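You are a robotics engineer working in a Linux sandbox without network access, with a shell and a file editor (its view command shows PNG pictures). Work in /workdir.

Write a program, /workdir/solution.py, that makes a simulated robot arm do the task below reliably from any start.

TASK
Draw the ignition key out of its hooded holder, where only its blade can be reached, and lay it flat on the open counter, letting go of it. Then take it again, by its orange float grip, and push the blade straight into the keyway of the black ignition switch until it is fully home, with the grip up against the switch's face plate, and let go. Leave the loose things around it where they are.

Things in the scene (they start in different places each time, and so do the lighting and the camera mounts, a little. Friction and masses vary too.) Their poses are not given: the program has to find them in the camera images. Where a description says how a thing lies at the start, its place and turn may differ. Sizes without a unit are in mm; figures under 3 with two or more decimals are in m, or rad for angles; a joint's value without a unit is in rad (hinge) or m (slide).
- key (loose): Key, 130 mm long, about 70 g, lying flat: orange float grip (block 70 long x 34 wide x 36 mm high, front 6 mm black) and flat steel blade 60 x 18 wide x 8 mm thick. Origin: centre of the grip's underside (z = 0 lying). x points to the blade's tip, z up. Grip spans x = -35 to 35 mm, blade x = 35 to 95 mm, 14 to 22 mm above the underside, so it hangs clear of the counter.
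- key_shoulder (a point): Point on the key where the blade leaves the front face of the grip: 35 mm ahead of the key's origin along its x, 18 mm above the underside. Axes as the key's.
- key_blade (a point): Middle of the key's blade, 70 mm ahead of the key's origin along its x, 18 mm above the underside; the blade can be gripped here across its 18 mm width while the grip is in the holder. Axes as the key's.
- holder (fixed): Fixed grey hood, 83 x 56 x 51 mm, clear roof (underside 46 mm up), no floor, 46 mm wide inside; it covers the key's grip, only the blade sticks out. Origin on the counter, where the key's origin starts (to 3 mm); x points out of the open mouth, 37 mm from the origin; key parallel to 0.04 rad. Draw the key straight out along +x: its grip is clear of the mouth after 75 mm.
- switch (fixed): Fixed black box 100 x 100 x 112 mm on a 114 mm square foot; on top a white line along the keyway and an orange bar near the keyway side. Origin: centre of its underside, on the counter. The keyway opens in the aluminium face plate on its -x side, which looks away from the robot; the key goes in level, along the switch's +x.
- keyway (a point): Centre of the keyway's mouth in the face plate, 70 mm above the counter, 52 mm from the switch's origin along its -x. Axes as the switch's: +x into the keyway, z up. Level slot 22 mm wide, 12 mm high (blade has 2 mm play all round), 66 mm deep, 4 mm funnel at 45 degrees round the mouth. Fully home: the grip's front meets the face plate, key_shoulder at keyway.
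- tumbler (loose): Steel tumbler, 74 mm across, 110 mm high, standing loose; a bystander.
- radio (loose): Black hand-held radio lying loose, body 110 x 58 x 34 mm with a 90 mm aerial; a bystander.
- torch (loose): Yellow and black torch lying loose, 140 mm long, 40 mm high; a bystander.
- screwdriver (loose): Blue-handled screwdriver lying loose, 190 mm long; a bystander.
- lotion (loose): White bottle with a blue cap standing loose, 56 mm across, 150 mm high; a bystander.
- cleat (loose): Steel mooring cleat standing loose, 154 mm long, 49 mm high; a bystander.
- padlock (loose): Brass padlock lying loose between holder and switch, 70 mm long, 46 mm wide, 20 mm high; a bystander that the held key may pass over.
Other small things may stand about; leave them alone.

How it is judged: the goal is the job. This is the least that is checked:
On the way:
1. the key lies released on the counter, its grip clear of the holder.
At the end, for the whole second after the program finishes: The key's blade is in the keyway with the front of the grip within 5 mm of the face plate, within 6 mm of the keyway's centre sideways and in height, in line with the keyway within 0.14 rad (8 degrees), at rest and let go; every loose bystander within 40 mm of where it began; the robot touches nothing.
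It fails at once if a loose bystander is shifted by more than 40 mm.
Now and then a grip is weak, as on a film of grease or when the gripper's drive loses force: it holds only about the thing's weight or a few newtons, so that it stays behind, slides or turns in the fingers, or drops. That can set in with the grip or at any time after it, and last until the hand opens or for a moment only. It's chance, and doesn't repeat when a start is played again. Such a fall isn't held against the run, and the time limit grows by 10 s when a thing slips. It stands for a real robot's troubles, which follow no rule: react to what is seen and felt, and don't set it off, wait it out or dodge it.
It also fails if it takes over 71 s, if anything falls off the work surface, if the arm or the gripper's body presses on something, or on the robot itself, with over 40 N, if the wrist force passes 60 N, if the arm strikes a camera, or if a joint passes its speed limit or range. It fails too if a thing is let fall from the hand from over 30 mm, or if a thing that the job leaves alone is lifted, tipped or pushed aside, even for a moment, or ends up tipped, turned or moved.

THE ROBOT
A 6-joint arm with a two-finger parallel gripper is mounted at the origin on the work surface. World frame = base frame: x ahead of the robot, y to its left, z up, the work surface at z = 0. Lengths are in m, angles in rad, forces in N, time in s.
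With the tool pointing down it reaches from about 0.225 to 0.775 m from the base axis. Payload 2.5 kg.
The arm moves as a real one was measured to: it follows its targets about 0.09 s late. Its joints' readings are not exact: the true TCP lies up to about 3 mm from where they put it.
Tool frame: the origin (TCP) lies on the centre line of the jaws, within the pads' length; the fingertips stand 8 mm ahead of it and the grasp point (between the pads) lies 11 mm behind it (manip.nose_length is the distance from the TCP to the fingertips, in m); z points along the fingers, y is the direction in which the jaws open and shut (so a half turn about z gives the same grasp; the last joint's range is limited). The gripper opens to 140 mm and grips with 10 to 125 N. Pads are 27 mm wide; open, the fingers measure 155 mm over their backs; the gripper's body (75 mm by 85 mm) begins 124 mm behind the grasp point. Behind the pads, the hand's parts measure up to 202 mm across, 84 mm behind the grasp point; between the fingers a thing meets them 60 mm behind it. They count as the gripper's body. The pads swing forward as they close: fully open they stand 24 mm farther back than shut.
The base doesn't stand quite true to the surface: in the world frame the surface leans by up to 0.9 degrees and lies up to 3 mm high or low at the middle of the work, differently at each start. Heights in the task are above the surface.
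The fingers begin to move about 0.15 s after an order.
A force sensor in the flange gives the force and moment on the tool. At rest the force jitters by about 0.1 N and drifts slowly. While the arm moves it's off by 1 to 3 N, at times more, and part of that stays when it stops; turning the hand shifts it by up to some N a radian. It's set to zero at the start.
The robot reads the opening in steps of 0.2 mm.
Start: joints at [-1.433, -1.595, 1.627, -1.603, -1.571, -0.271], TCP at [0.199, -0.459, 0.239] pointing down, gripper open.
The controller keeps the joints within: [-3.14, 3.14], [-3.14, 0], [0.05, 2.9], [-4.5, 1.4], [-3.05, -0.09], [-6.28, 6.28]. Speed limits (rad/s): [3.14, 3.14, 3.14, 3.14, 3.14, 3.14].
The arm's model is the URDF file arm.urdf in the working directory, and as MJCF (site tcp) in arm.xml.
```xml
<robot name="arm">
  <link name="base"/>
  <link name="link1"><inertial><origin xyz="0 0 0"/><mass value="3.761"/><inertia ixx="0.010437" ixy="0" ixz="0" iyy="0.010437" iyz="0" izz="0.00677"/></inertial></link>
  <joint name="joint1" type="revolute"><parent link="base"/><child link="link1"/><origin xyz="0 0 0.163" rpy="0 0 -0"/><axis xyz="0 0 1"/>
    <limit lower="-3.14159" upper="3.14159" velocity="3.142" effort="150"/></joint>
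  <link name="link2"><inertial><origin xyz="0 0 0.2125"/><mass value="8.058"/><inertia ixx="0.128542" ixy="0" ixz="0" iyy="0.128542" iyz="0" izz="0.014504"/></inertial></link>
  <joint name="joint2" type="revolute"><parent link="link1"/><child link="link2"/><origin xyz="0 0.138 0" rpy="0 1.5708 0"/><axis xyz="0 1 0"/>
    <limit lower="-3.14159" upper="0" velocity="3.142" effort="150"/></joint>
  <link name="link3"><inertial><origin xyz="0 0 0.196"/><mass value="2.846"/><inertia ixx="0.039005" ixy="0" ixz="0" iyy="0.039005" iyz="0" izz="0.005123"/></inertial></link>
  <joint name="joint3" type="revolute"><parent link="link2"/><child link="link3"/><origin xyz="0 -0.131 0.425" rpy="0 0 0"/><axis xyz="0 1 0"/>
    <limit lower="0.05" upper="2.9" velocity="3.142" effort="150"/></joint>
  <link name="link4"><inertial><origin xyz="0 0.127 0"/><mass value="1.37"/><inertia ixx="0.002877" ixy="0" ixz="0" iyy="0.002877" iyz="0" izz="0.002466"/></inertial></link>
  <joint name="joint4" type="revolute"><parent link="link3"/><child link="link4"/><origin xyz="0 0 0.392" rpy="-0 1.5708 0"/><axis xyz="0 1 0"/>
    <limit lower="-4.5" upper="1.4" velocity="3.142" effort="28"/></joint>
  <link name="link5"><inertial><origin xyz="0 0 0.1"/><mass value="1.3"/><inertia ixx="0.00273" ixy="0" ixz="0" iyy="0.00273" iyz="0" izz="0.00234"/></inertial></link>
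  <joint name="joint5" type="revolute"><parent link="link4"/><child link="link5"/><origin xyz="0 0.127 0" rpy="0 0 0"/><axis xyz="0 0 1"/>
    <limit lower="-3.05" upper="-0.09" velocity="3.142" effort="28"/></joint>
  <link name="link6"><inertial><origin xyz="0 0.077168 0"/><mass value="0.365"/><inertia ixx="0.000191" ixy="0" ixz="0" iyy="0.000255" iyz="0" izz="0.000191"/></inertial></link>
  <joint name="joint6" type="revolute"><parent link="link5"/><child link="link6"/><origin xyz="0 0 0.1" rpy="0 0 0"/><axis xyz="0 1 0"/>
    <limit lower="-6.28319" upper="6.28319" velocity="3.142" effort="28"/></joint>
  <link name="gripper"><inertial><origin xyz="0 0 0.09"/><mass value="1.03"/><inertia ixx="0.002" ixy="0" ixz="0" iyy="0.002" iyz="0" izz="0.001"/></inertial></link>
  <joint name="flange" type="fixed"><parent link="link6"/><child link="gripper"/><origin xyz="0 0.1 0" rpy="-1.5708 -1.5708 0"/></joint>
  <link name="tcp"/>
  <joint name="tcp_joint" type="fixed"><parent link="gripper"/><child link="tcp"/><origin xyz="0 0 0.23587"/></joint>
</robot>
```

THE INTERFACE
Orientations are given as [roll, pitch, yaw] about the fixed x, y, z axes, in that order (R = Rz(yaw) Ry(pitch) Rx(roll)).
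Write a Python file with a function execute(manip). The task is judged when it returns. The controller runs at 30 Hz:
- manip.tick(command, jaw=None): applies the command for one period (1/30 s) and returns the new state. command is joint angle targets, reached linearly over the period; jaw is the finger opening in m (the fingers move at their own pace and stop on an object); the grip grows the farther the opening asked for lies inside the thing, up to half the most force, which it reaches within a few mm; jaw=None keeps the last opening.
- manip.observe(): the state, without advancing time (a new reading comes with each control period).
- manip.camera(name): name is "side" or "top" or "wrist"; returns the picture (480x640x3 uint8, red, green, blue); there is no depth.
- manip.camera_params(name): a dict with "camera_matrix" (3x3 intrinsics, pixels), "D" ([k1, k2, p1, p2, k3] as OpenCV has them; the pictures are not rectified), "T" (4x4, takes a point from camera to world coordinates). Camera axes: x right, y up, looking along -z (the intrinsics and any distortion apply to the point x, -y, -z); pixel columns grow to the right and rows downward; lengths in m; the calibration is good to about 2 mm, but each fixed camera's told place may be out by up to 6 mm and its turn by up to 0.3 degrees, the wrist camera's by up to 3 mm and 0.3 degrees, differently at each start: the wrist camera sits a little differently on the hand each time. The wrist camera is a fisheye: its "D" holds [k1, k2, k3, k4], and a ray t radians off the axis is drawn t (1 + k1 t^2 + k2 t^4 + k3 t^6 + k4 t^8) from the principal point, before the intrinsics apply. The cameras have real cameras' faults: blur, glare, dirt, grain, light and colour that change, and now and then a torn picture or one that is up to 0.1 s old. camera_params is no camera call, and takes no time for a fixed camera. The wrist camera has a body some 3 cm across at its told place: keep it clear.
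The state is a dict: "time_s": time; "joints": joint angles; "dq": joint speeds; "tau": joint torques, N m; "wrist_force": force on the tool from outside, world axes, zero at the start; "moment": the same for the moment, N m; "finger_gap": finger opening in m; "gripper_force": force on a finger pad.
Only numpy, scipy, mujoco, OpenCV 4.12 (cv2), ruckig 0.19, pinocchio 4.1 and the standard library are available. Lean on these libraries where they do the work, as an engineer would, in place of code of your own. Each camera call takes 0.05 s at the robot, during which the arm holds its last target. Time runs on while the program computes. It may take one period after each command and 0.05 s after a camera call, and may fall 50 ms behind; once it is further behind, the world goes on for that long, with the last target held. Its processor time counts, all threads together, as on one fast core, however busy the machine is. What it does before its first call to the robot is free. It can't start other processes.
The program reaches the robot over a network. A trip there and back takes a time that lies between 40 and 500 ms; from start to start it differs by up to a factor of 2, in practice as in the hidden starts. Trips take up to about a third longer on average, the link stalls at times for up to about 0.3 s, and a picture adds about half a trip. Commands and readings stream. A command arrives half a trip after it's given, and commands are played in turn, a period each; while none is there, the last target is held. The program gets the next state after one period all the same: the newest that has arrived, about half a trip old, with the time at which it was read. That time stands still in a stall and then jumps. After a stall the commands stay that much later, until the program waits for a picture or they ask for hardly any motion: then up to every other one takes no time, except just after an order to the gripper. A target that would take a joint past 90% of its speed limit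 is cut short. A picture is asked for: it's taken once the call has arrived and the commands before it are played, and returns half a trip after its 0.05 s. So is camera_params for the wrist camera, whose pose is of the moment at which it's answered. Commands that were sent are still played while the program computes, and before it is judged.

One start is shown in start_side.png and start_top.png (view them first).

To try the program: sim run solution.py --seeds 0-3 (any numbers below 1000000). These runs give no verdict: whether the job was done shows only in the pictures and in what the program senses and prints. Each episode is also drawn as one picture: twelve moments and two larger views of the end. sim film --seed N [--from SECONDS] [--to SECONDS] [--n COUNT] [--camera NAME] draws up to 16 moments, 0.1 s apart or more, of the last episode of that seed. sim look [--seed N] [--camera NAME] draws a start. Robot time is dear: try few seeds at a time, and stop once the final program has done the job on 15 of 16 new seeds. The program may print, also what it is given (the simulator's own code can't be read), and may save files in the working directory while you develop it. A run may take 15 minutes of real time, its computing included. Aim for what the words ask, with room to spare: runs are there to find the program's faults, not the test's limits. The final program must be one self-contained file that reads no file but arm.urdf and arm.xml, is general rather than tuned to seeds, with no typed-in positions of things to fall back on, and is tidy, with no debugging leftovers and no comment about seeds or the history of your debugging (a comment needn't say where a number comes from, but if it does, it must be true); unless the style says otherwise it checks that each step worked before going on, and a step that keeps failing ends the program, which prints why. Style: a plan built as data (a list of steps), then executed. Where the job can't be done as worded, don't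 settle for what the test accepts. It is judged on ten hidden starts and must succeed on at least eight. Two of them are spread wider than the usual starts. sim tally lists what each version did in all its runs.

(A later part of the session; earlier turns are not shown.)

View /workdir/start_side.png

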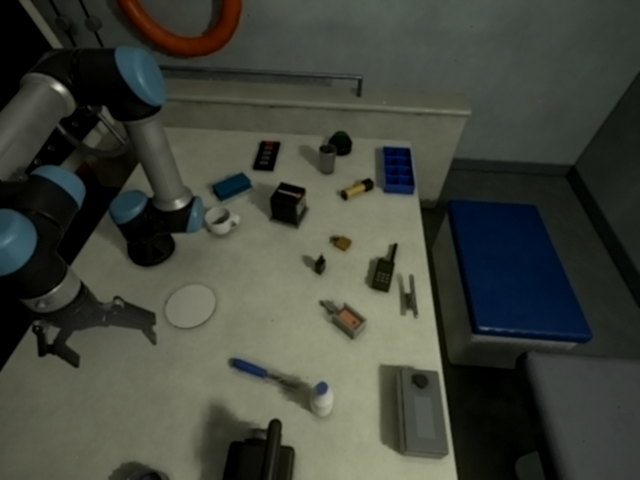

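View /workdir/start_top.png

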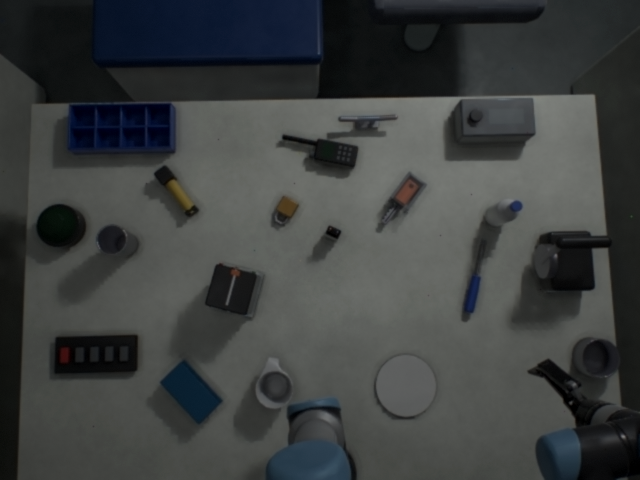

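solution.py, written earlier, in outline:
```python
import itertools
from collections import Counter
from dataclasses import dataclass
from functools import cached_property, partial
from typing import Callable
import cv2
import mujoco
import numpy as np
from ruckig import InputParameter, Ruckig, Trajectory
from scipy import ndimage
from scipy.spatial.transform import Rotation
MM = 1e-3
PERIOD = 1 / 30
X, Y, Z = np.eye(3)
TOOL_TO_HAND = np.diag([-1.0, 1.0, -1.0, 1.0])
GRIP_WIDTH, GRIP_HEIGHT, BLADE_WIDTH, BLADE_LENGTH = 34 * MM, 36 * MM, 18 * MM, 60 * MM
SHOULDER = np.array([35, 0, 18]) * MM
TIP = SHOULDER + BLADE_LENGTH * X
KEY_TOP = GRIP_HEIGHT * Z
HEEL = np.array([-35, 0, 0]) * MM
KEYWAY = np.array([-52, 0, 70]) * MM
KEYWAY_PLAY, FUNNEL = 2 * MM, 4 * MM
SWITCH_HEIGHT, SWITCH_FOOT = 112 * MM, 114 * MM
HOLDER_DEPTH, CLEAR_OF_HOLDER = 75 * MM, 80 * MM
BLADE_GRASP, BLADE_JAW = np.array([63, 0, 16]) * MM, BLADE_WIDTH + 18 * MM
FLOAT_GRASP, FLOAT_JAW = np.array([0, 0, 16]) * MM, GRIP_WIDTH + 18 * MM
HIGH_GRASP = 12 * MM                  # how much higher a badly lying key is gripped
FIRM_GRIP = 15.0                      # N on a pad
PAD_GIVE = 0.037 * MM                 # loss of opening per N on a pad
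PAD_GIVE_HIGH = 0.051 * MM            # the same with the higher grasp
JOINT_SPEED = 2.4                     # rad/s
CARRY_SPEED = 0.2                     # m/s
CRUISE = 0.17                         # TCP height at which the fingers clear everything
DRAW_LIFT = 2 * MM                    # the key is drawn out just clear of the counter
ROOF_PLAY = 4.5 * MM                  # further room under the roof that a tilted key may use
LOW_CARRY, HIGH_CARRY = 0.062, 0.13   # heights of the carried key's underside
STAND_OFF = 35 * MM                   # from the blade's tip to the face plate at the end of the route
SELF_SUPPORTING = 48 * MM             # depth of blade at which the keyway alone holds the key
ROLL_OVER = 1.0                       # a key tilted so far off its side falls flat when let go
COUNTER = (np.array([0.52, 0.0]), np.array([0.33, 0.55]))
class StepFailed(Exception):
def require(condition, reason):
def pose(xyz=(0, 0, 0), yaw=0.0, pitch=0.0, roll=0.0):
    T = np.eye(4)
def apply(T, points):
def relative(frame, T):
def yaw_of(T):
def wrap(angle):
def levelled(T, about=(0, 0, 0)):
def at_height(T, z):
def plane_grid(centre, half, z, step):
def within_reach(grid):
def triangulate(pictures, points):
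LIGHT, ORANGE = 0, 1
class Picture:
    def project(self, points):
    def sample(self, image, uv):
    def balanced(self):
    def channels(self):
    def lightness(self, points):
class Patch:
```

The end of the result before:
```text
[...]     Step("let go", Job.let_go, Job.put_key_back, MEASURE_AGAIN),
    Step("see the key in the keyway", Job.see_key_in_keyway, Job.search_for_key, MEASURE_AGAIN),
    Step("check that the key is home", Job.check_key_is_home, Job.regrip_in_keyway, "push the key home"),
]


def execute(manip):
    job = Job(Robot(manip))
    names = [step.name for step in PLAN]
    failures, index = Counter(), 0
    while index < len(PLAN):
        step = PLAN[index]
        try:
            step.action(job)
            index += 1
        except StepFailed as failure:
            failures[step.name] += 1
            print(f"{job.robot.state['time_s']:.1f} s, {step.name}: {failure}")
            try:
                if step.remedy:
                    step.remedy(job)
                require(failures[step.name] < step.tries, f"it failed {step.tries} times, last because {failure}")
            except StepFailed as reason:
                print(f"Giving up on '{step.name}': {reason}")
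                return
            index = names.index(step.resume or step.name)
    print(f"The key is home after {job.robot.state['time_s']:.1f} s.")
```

```bash
cd /workdir && sim tally --help 2>&1 | head -20; sim film --seed 1013 --n 2 --camera top; sim film --seed 33 --n 2 --camera top; ls -t pics | head; cat dbg.py; ls d | grep -E "^(1013|33)_" | head -50
```

```text
usage: sim tally [-h] [program]

positional arguments:
  program

options:
  -h, --help  show this help message and exit
picture: /workdir/pics/part_23_1013.png
picture: /workdir/pics/part_24_33.png
part_24_33.png
part_23_1013.png
part_22_1013.png
film_53_1013.png
film_53_33.png
look_68.png
part_21_1013.png
part_20_1002.png
part_19_1015.png
part_18_1014.png

# ---- development harness
import pickle, time as _time, os as _os
np.set_printoptions(precision=1,suppress=True,linewidth=200)
REC={'pics':[],'log':[],'tag':''}
def desc(T): return np.r_[T[:3,3]*1e3,np.degrees(Rotation.from_matrix(T[:3,:3]).as_euler('xyz'))]
_look,_tick,_fit,_exec=Robot.look,Robot.tick,fit_pose,execute
def look(s,camera='wrist'):
    p=_look(s,camera); REC['pics'].append((REC['tag'],camera,p.rgb,p.lens,p.T.copy(),s.hand)); return p
def tick(s,jaw=None):
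    _tick(s,jaw); REC['log'].append((REC['tag'],s.q.copy(),s.state)); REC['robot']=s
    if 'HOOK' in globals(): HOOK(s)
Robot.look,Robot.tick=look,tick
VERB=0
def fit_pose(*a,**k):
    r=_fit(*a,**k)
    if VERB: print('    fit',REC['tag'][:22],desc(r[0]),'tw %.1f share %.2f'%(r[1]*1e3,r[2]))
    return r
def _wrap(st):
    def f(job):
        REC['tag']=st.name; REC['job']=job; n=len(REC['log'])
        try: st.action(job)
        finally:
            L=REC['log'][n:]
            if L: REC.setdefault('times',[]).append('%s %.1f/%.0fN'%(' '.join(st.name.split()[::2]),job.robot.state['time_s'],max(np.linalg.norm(l[2]['wrist_force']-L[0][2]['wrist_force']) for l in L)))
    return Step(st.name,f,st.remedy,st.resume,st.tries)
PLAN[:]=[_wrap(s) for s in PLAN]
def execute(manip):
    try: _exec(manip)
    finally:
        print(' | '.join(REC.get('times',[])))
        j=REC['job']; name='d/r_%d_%d.pkl'%(j.switch[0,3]*1e3,j.switch[1,3]*1e3)
        print(name,'final short %.1f'%(60-1e3*j.tip_in_keyway(j.key)[0]))
        pickle.dump((REC['pics'],REC['log'],j.key,j.switch,j.holder),open(name,'wb'))
_route=CounterMap.route
def route(s,a,b):
    r=_route(s,a,b); print('    route',r[1],[tuple((k[:2,3]*1e3).astype(int).tolist()) for k in r[0]])
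    im=np.dstack([(s.to_thing>0)*200,(s.to_tall>0)*200,(s.to_thing>0)*0+200]).astype(np.uint8); im=cv2.resize(im,None,fx=2,fy=2,interpolation=0)
    for k in r[0]:
        for x,_,rad in s.GRIPPED_KEY: cv2.circle(im,tuple(((apply(k,x*X)[:2]-s.corner)/s.STEP*2).astype(int)[::-1].tolist()),int(rad/s.STEP*2),(0,120,0) if r[1]<.1 else (255,0,0))
    j=REC['job']; cv2.imwrite('d/map_%d_%d.png'%(j.switch[0,3]*1e3,j.switch[1,3]*1e3),im[::-1,::-1]); return r
CounterMap.route=route
```

```bash
cd /workdir && python -c "
import cv2,numpy as np
for n in ['part_23_1013','part_24_33']:
    im=cv2.imread('pics/'+n+'.png'); print(im.shape)
a=cv2.imread('pics/part_23_1013.png');b=cv2.imread('pics/part_24_33.png')
cv2.imwrite('m1.png',np.vstack([a,b]))
"; ls -t d | head -6
```

View /workdir/m1.png

```text
(450, 1200, 3)
(450, 1200, 3)
r_471_267.pkl
map_471_267.png
r_509_176.pkl
map_509_176.png
r_529_263.pkl
map_529_263.png
```

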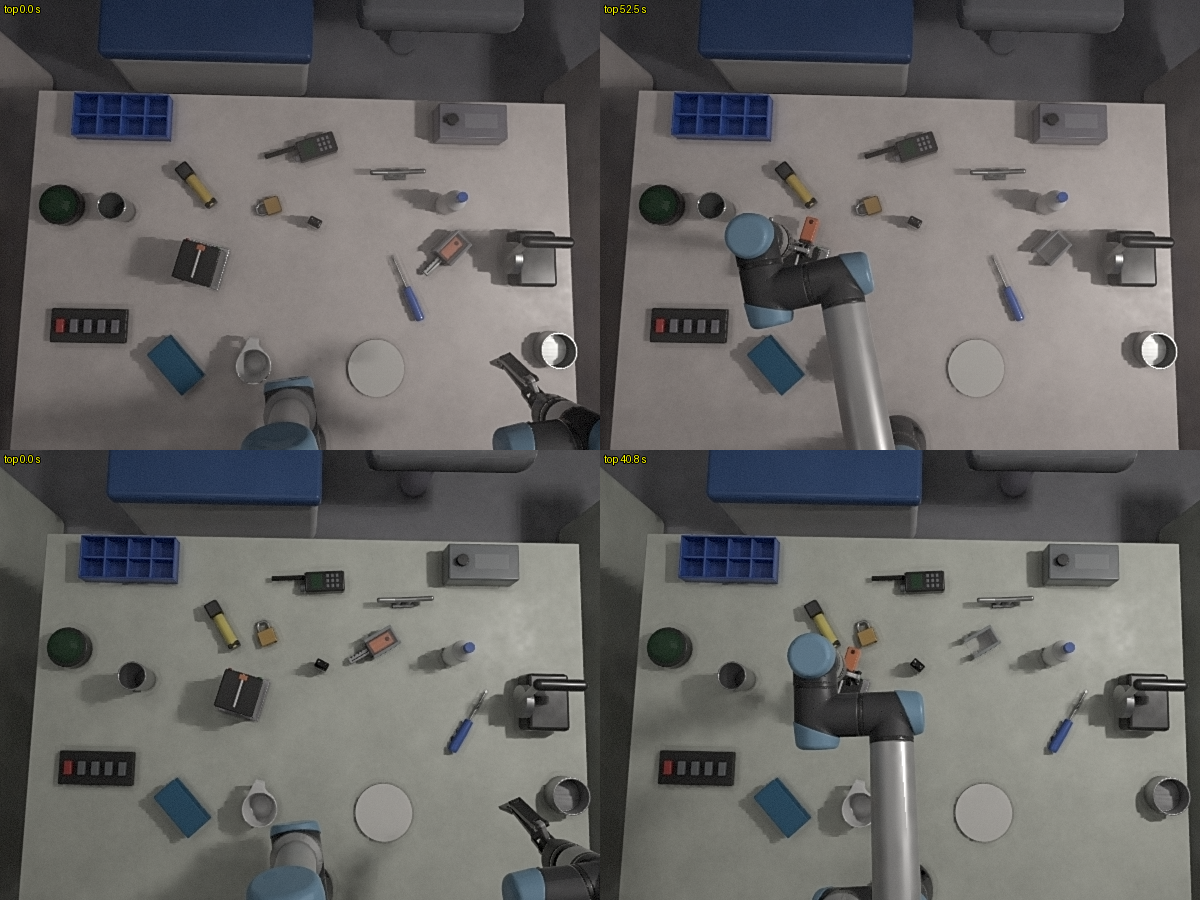

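```bash
cd /workdir && python - <<'E'
import pickle,numpy as np
np.set_printoptions(precision=1,suppress=True,linewidth=200)
import solution as S, mujoco
for n in ['r_471_267','r_509_176']:
    pics,log,key,sw,holder=pickle.load(open('d/'+n+'.pkl','rb'))
    print(n,holder[:3,3]*1e3,np.degrees(S.yaw_of(holder)))
    last=None
    for t,q,s in log:
        if t!=last: print('  ',t,round(s['time_s'],1)); last=t
E
```

```text
r_471_267 [ 526.8 -402.7   -1.9] 134.1338782251292
   survey the counter 0.1
   measure the switch 0.7
   measure the key in the holder 5.9
   grip the blade 8.9
   draw the key out 12.6
   lay the key down 15.8
   measure the key where it lies 20.6
   grip the float 23.5
   locate the key in the hand 27.2
   carry the key to the switch 28.0
   measure the key where it lies 30.9
   grip the float 33.0
   locate the key in the hand 37.1
   carry the key to the switch 37.9
   check the key in the hand 43.6
   enter the keyway 44.1
   check that it did not slide back 45.7
   push the key home 46.1
   let go 48.9
   see the key in the keyway 49.7
r_509_176 [ 655.8 -192.3    1.4] 120.61023102641451
   survey the counter 0.1
   measure the switch 0.6
   measure the key in the holder 5.4
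   grip the blade 8.0
   draw the key out 11.5
   lay the key down 14.7
   measure the key where it lies 20.1
   grip the float 22.9
   locate the key in the hand 26.4
   carry the key to the switch 26.7
   check the key in the hand 31.9
   enter the keyway 32.5
   check that it did not slide back 34.1
   push the key home 34.6
   let go 37.3
   see the key in the keyway 38.1
```

```bash
cd /workdir && sim film --seed 33 --from 11 --to 20 --n 12 --camera side; python - <<'E'
import pickle,numpy as np,cv2
np.set_printoptions(precision=1,suppress=True,linewidth=200)
import solution as S, mujoco
pics,log,key,sw,holder=pickle.load(open('d/r_509_176.pkl','rb'))
class M:
    pass
m=mujoco.MjModel.from_xml_path('arm.xml');d=mujoco.MjData(m)
def fk(q):
    d.qpos[:]=q;mujoco.mj_kinematics(m,d);T=np.eye(4);T[:3,:3]=d.site('tcp').xmat.reshape(3,3);T[:3,3]=d.site('tcp').xpos;return T@S.TOOL_TO_HAND
for i,(t,q,s) in enumerate(log):
    if t.startswith(('draw','lay')) and i%3==0:
        h=S.relative(holder,fk(s['joints']))
        print(t[:4],round(s['time_s'],2),h[:3,3]*1e3,round(np.degrees(np.arcsin(h[2,0])),1),holder[:3,:3].T@s['wrist_force'],round(s['gripper_force']))
ims=[p[2] for p in pics if p[0].startswith(('measure the key','grip the b'))]
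print([p[0] for p in pics])
cv2.imwrite('m2.png',np.vstack([np.hstack(ims[:2]),np.hstack(ims[2:4])])[...,::-1])
E
```

View /workdir/m2.png

```text
picture: /workdir/pics/part_25_33.png
draw 11.53 [62.8  0.4 16.8] -0.0 [0.2 0.5 2.7] 61
draw 11.63 [62.8  0.5 16.9] 0.0 [-0.1  0.2  0.9] 61
draw 11.73 [62.9  0.5 17.9] 0.6 [ 0.1  0.3 -0.5] 61
draw 11.8 [62.7  0.6 19. ] 1.1 [ 0.1  0.4 -1.4] 61
draw 11.94 [62.2  0.6 21.4] 2.1 [-0.3  0.5 -0.8] 61
draw 12.03 [62.2  0.6 22.6] 2.7 [ 0.2  0.  -1.6] 61
draw 12.13 [61.8  0.6 24. ] 3.3 [-0.6  0.  -0.7] 61
draw 12.24 [61.8  0.6 24.3] 3.4 [-0.   0.2 -1.1] 61
draw 12.33 [61.8  0.6 24.3] 3.4 [-0.2  0.5 -1.1] 61
draw 12.43 [61.9  0.6 24.3] 3.5 [-0.4  0.6 -1. ] 61
draw 12.53 [64.1  0.6 24.5] 3.6 [-1.1 -0.5 -0.9] 61
draw 12.64 [71.5  0.6 25.4] 4.1 [-0.2  0.5 -1.1] 61
draw 12.74 [79.3  0.6 26.4] 4.7 [ 0.5  0.3 -1.3] 61
draw 12.83 [84.7  0.5 27.1] 5.0 [ 0.6 -0.6 -0.8] 61
draw 12.94 [86.5  0.6 27.3] 5.2 [-0.6 -0.2 -1.1] 61
draw 12.94 [86.5  0.6 27.3] 5.2 [-0.6 -0.2 -1.1] 61
draw 12.99 [87.9  0.6 27.7] 5.5 [-1.1  0.1 -0.8] 61
draw 13.23 [95.2  0.6 29.9] 6.8 [-0.1  0.4 -1.7] 61
draw 13.33 [98.8  0.6 31.1] 7.5 [-1.  -0.1 -0.4] 61
draw 13.44 [103.4   0.6  32.6] 8.4 [-0.1 -0.1 -0.5] 61
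draw 13.52 [104.4   0.6  33. ] 8.6 [-0.3  0.2 -1.4] 61
draw 13.52 [104.4   0.6  33. ] 8.6 [-0.3  0.2 -1.4] 61
draw 13.52 [104.4   0.6  33. ] 8.6 [-0.3  0.2 -1.4] 61
draw 13.83 [107.8   0.6  37.8] 11.6 [-0.5 -0.  -1.3] 61
draw 13.94 [109.2   0.6  39.7] 12.8 [-0.4  0.2 -1.1] 61
draw 14.04 [110.6   0.6  41.8] 14.1 [-0.6  0.4 -1.3] 61
draw 14.14 [112.    0.6  43.9] 15.4 [-0.3  0.3 -0.8] 61
draw 14.22 [113.1   0.6  45.5] 16.4 [-1.2 -0.5 -1.3] 61
draw 14.34 [113.7   0.6  46.6] 17.1 [-1.6  0.3 -0.7] 61
draw 14.44 [116.5   0.6  46.6] 17.2 [-2.   0.4 -1.3] 61
draw 14.54 [123.5   0.6  46.6] 17.2 [-0.9  0.6 -1.6] 61
draw 14.64 [131.5   0.6  46.7] 17.2 [-0.9  0.6 -1.5] 61
lay  14.73 [138.8   0.6  46.7] 17.2 [-0.8 -0.1 -0.7] 61
lay  14.84 [146.5   0.6  46.7] 17.2 [-0.1  0.1 -0.8] 61
lay  14.93 [148.7   0.6  47. ] 17.2 [-1.9 -0.1 -1.1] 61
lay  15.04 [149.3   0.9  51.9] 16.2 [-2.  -0.3 -2.4] 61
lay  15.13 [150.2   0.9  64.7] 14.0 [-0.9  1.5 -1.1] 61
lay  15.24 [151.7   0.6  84.8] 10.6 [ 0.2  0.8 -0.6] 61
lay  15.33 [153.1   0.6 102.1] 7.6 [-0.2  1.1  0.2] 61
lay  15.43 [154.5   0.5 120.9] 4.3 [ 1.2 -0.2 -2.3] 61
lay  15.53 [155.8   0.3 137.3] 1.5 [ 1.5 -0.   0.3] 61
lay  15.64 [156.6   0.3 145. ] 0.2 [ 0.6  0.2 -0.5] 61
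lay  15.73 [156.9   1.4 145.6] 0.0 [-0.6 -0.6 -1.4] 61
lay  15.84 [159.7  10.  145.5] 0.0 [ 0.8 -0.9 -1.6] 61
lay  15.93 [164.3  23.8 145.5] 0.0 [ 0.3  0.7 -1.8] 61
lay  16.03 [168.4  35.9 145.6] 0.0 [ 1.3  2.1 -1.5] 61
lay  16.14 [169.6  39.7 145.8] -0.0 [-0.1  0.8 -0.9] 61
lay  16.24 [169.8  40.1 145.7] 0.0 [-0.1  0.2 -0.7] 61
lay  16.34 [169.8  40.1 145.6] 0.0 [-0.1  0.2 -0.7] 61
lay  16.43 [169.7  40.  144.8] -0.0 [-0.4  0.4 -0.3] 61
lay  16.53 [169.7  40.  140.3] -0.0 [ 0.3  0.5 -1.2] 61
lay  16.64 [169.8  40.1 133.8] 0.0 [-0.1  0.7 -0.3] 61
lay  16.69 [169.8  40.1 130.8] 0.0 [-0.2  0.4  0.2] 61
lay  16.83 [169.9  40.2 122.7] 0.0 [ 0.2  0.7 -1.3] 61
lay  16.94 [169.8  40.1 117.7] 0.0 [ 0.3  0.8 -0.3] 61
lay  17.03 [169.8  40.1 112.3] 0.0 [ 0.5  0.8 -1. ] 61
lay  17.14 [169.8  40.1 105.8] 0.0 [ 0.3 -0.  -1. ] 61
lay  17.24 [169.8  40.1  99.8] 0.0 [-0.7  0.4 -1.4] 61
lay  17.33 [169.8  40.1  94.3] 0.0 [-0.3  0.8 -0.1] 61
lay  17.44 [169.8  40.1  87.8] 0.0 [-0.2  0.3 -0.4] 61
lay  17.53 [169.8  40.1  82.3] 0.0 [-0.3  0.7 -0.9] 61
lay  17.62 [169.8  40.1  76.8] 0.0 [-0.7  1.4 -0.7] 61
lay  17.73 [169.8  40.1  70.3] 0.0 [-0.2  0.5 -1.1] 61
lay  17.83 [169.8  40.1  64.3] 0.0 [-0.4 -0.2 -0.3] 61
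lay  17.93 [169.8  40.1  58.3] 0.0 [ 0.1  0.2 -0.6] 61
lay  18.04 [169.8  40.1  51.8] 0.0 [ 0.   0.3 -0.9] 61
lay  18.13 [169.8  40.1  46.3] 0.0 [ 0.4  0.5 -0.9] 61
lay  18.23 [169.8  40.1  40.3] 0.0 [ 0.3  0.5 -1. ] 61
lay  18.32 [169.8  40.1  34.8] 0.0 [-0.3  0.1 -0.6] 61
lay  18.43 [169.8  40.1  28.8] 0.0 [-0.2  0.7 -0.7] 61
lay  18.53 [169.9  40.2  24.2] 0.0 [ 0.4  0.1 -1.1] 61
lay  18.63 [169.9  40.2  23.5] 0.0 [-0.1  0.4 -1. ] 61
lay  18.74 [169.8  40.1  23.6] 0.0 [-0.2  0.5 -1.1] 61
lay  18.83 [169.8  40.1  23.5] 0.0 [ 0.1  0.2 -1. ] 61
lay  18.93 [169.8  40.1  22.7] 0.0 [ 0.1  0.1 -1. ] 61
lay  19.02 [169.8  40.1  20.8] 0.0 [ 0.4  0.3 -0.8] 61
lay  19.13 [169.9  40.1  18.9] 0.0 [ 0.1  0.5 -1.3] 61
lay  19.23 [169.8  40.1  18.3] 0.0 [-0.1  0.4 -1. ] 61
lay  19.33 [169.8  40.1  17.8] 0.0 [-0.1  0.5 -1. ] 61
lay  19.43 [169.7  40.   17.3] -0.0 [1.2 0.6 4.4] 61
lay  19.53 [169.6  39.9  17.1] -0.0 [2.1 1.2 8.1] 62
lay  19.64 [169.7  40.   17.4] -0.0 [0.1 0.1 0.5] 61
lay  19.73 [169.7  40.   17.5] -0.0 [-0.2  0.   0.2] 61
lay  19.84 [169.8  40.   17.5] 0.0 [-0.1 -0.2  0.2] 61
lay  19.93 [169.7  40.1  17.5] -0.0 [ 0.  -0.1  0.2] 61
lay  20.03 [169.8  40.1  17.4] 0.0 [ 0.3 -0.  -0.1] 0
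['survey the counter', 'survey the counter', 'measure the switch', 'measure the switch', 'measure the switch', 'measure the key in the holder', 'measure the key in the holder', 'grip the blade', 'measure the key where it lies', 'measure the key where it lies', 'grip the float', 'locate the key in the hand', 'check the key in the hand', 'check that it did not slide back', 'see the key in the keyway']
```

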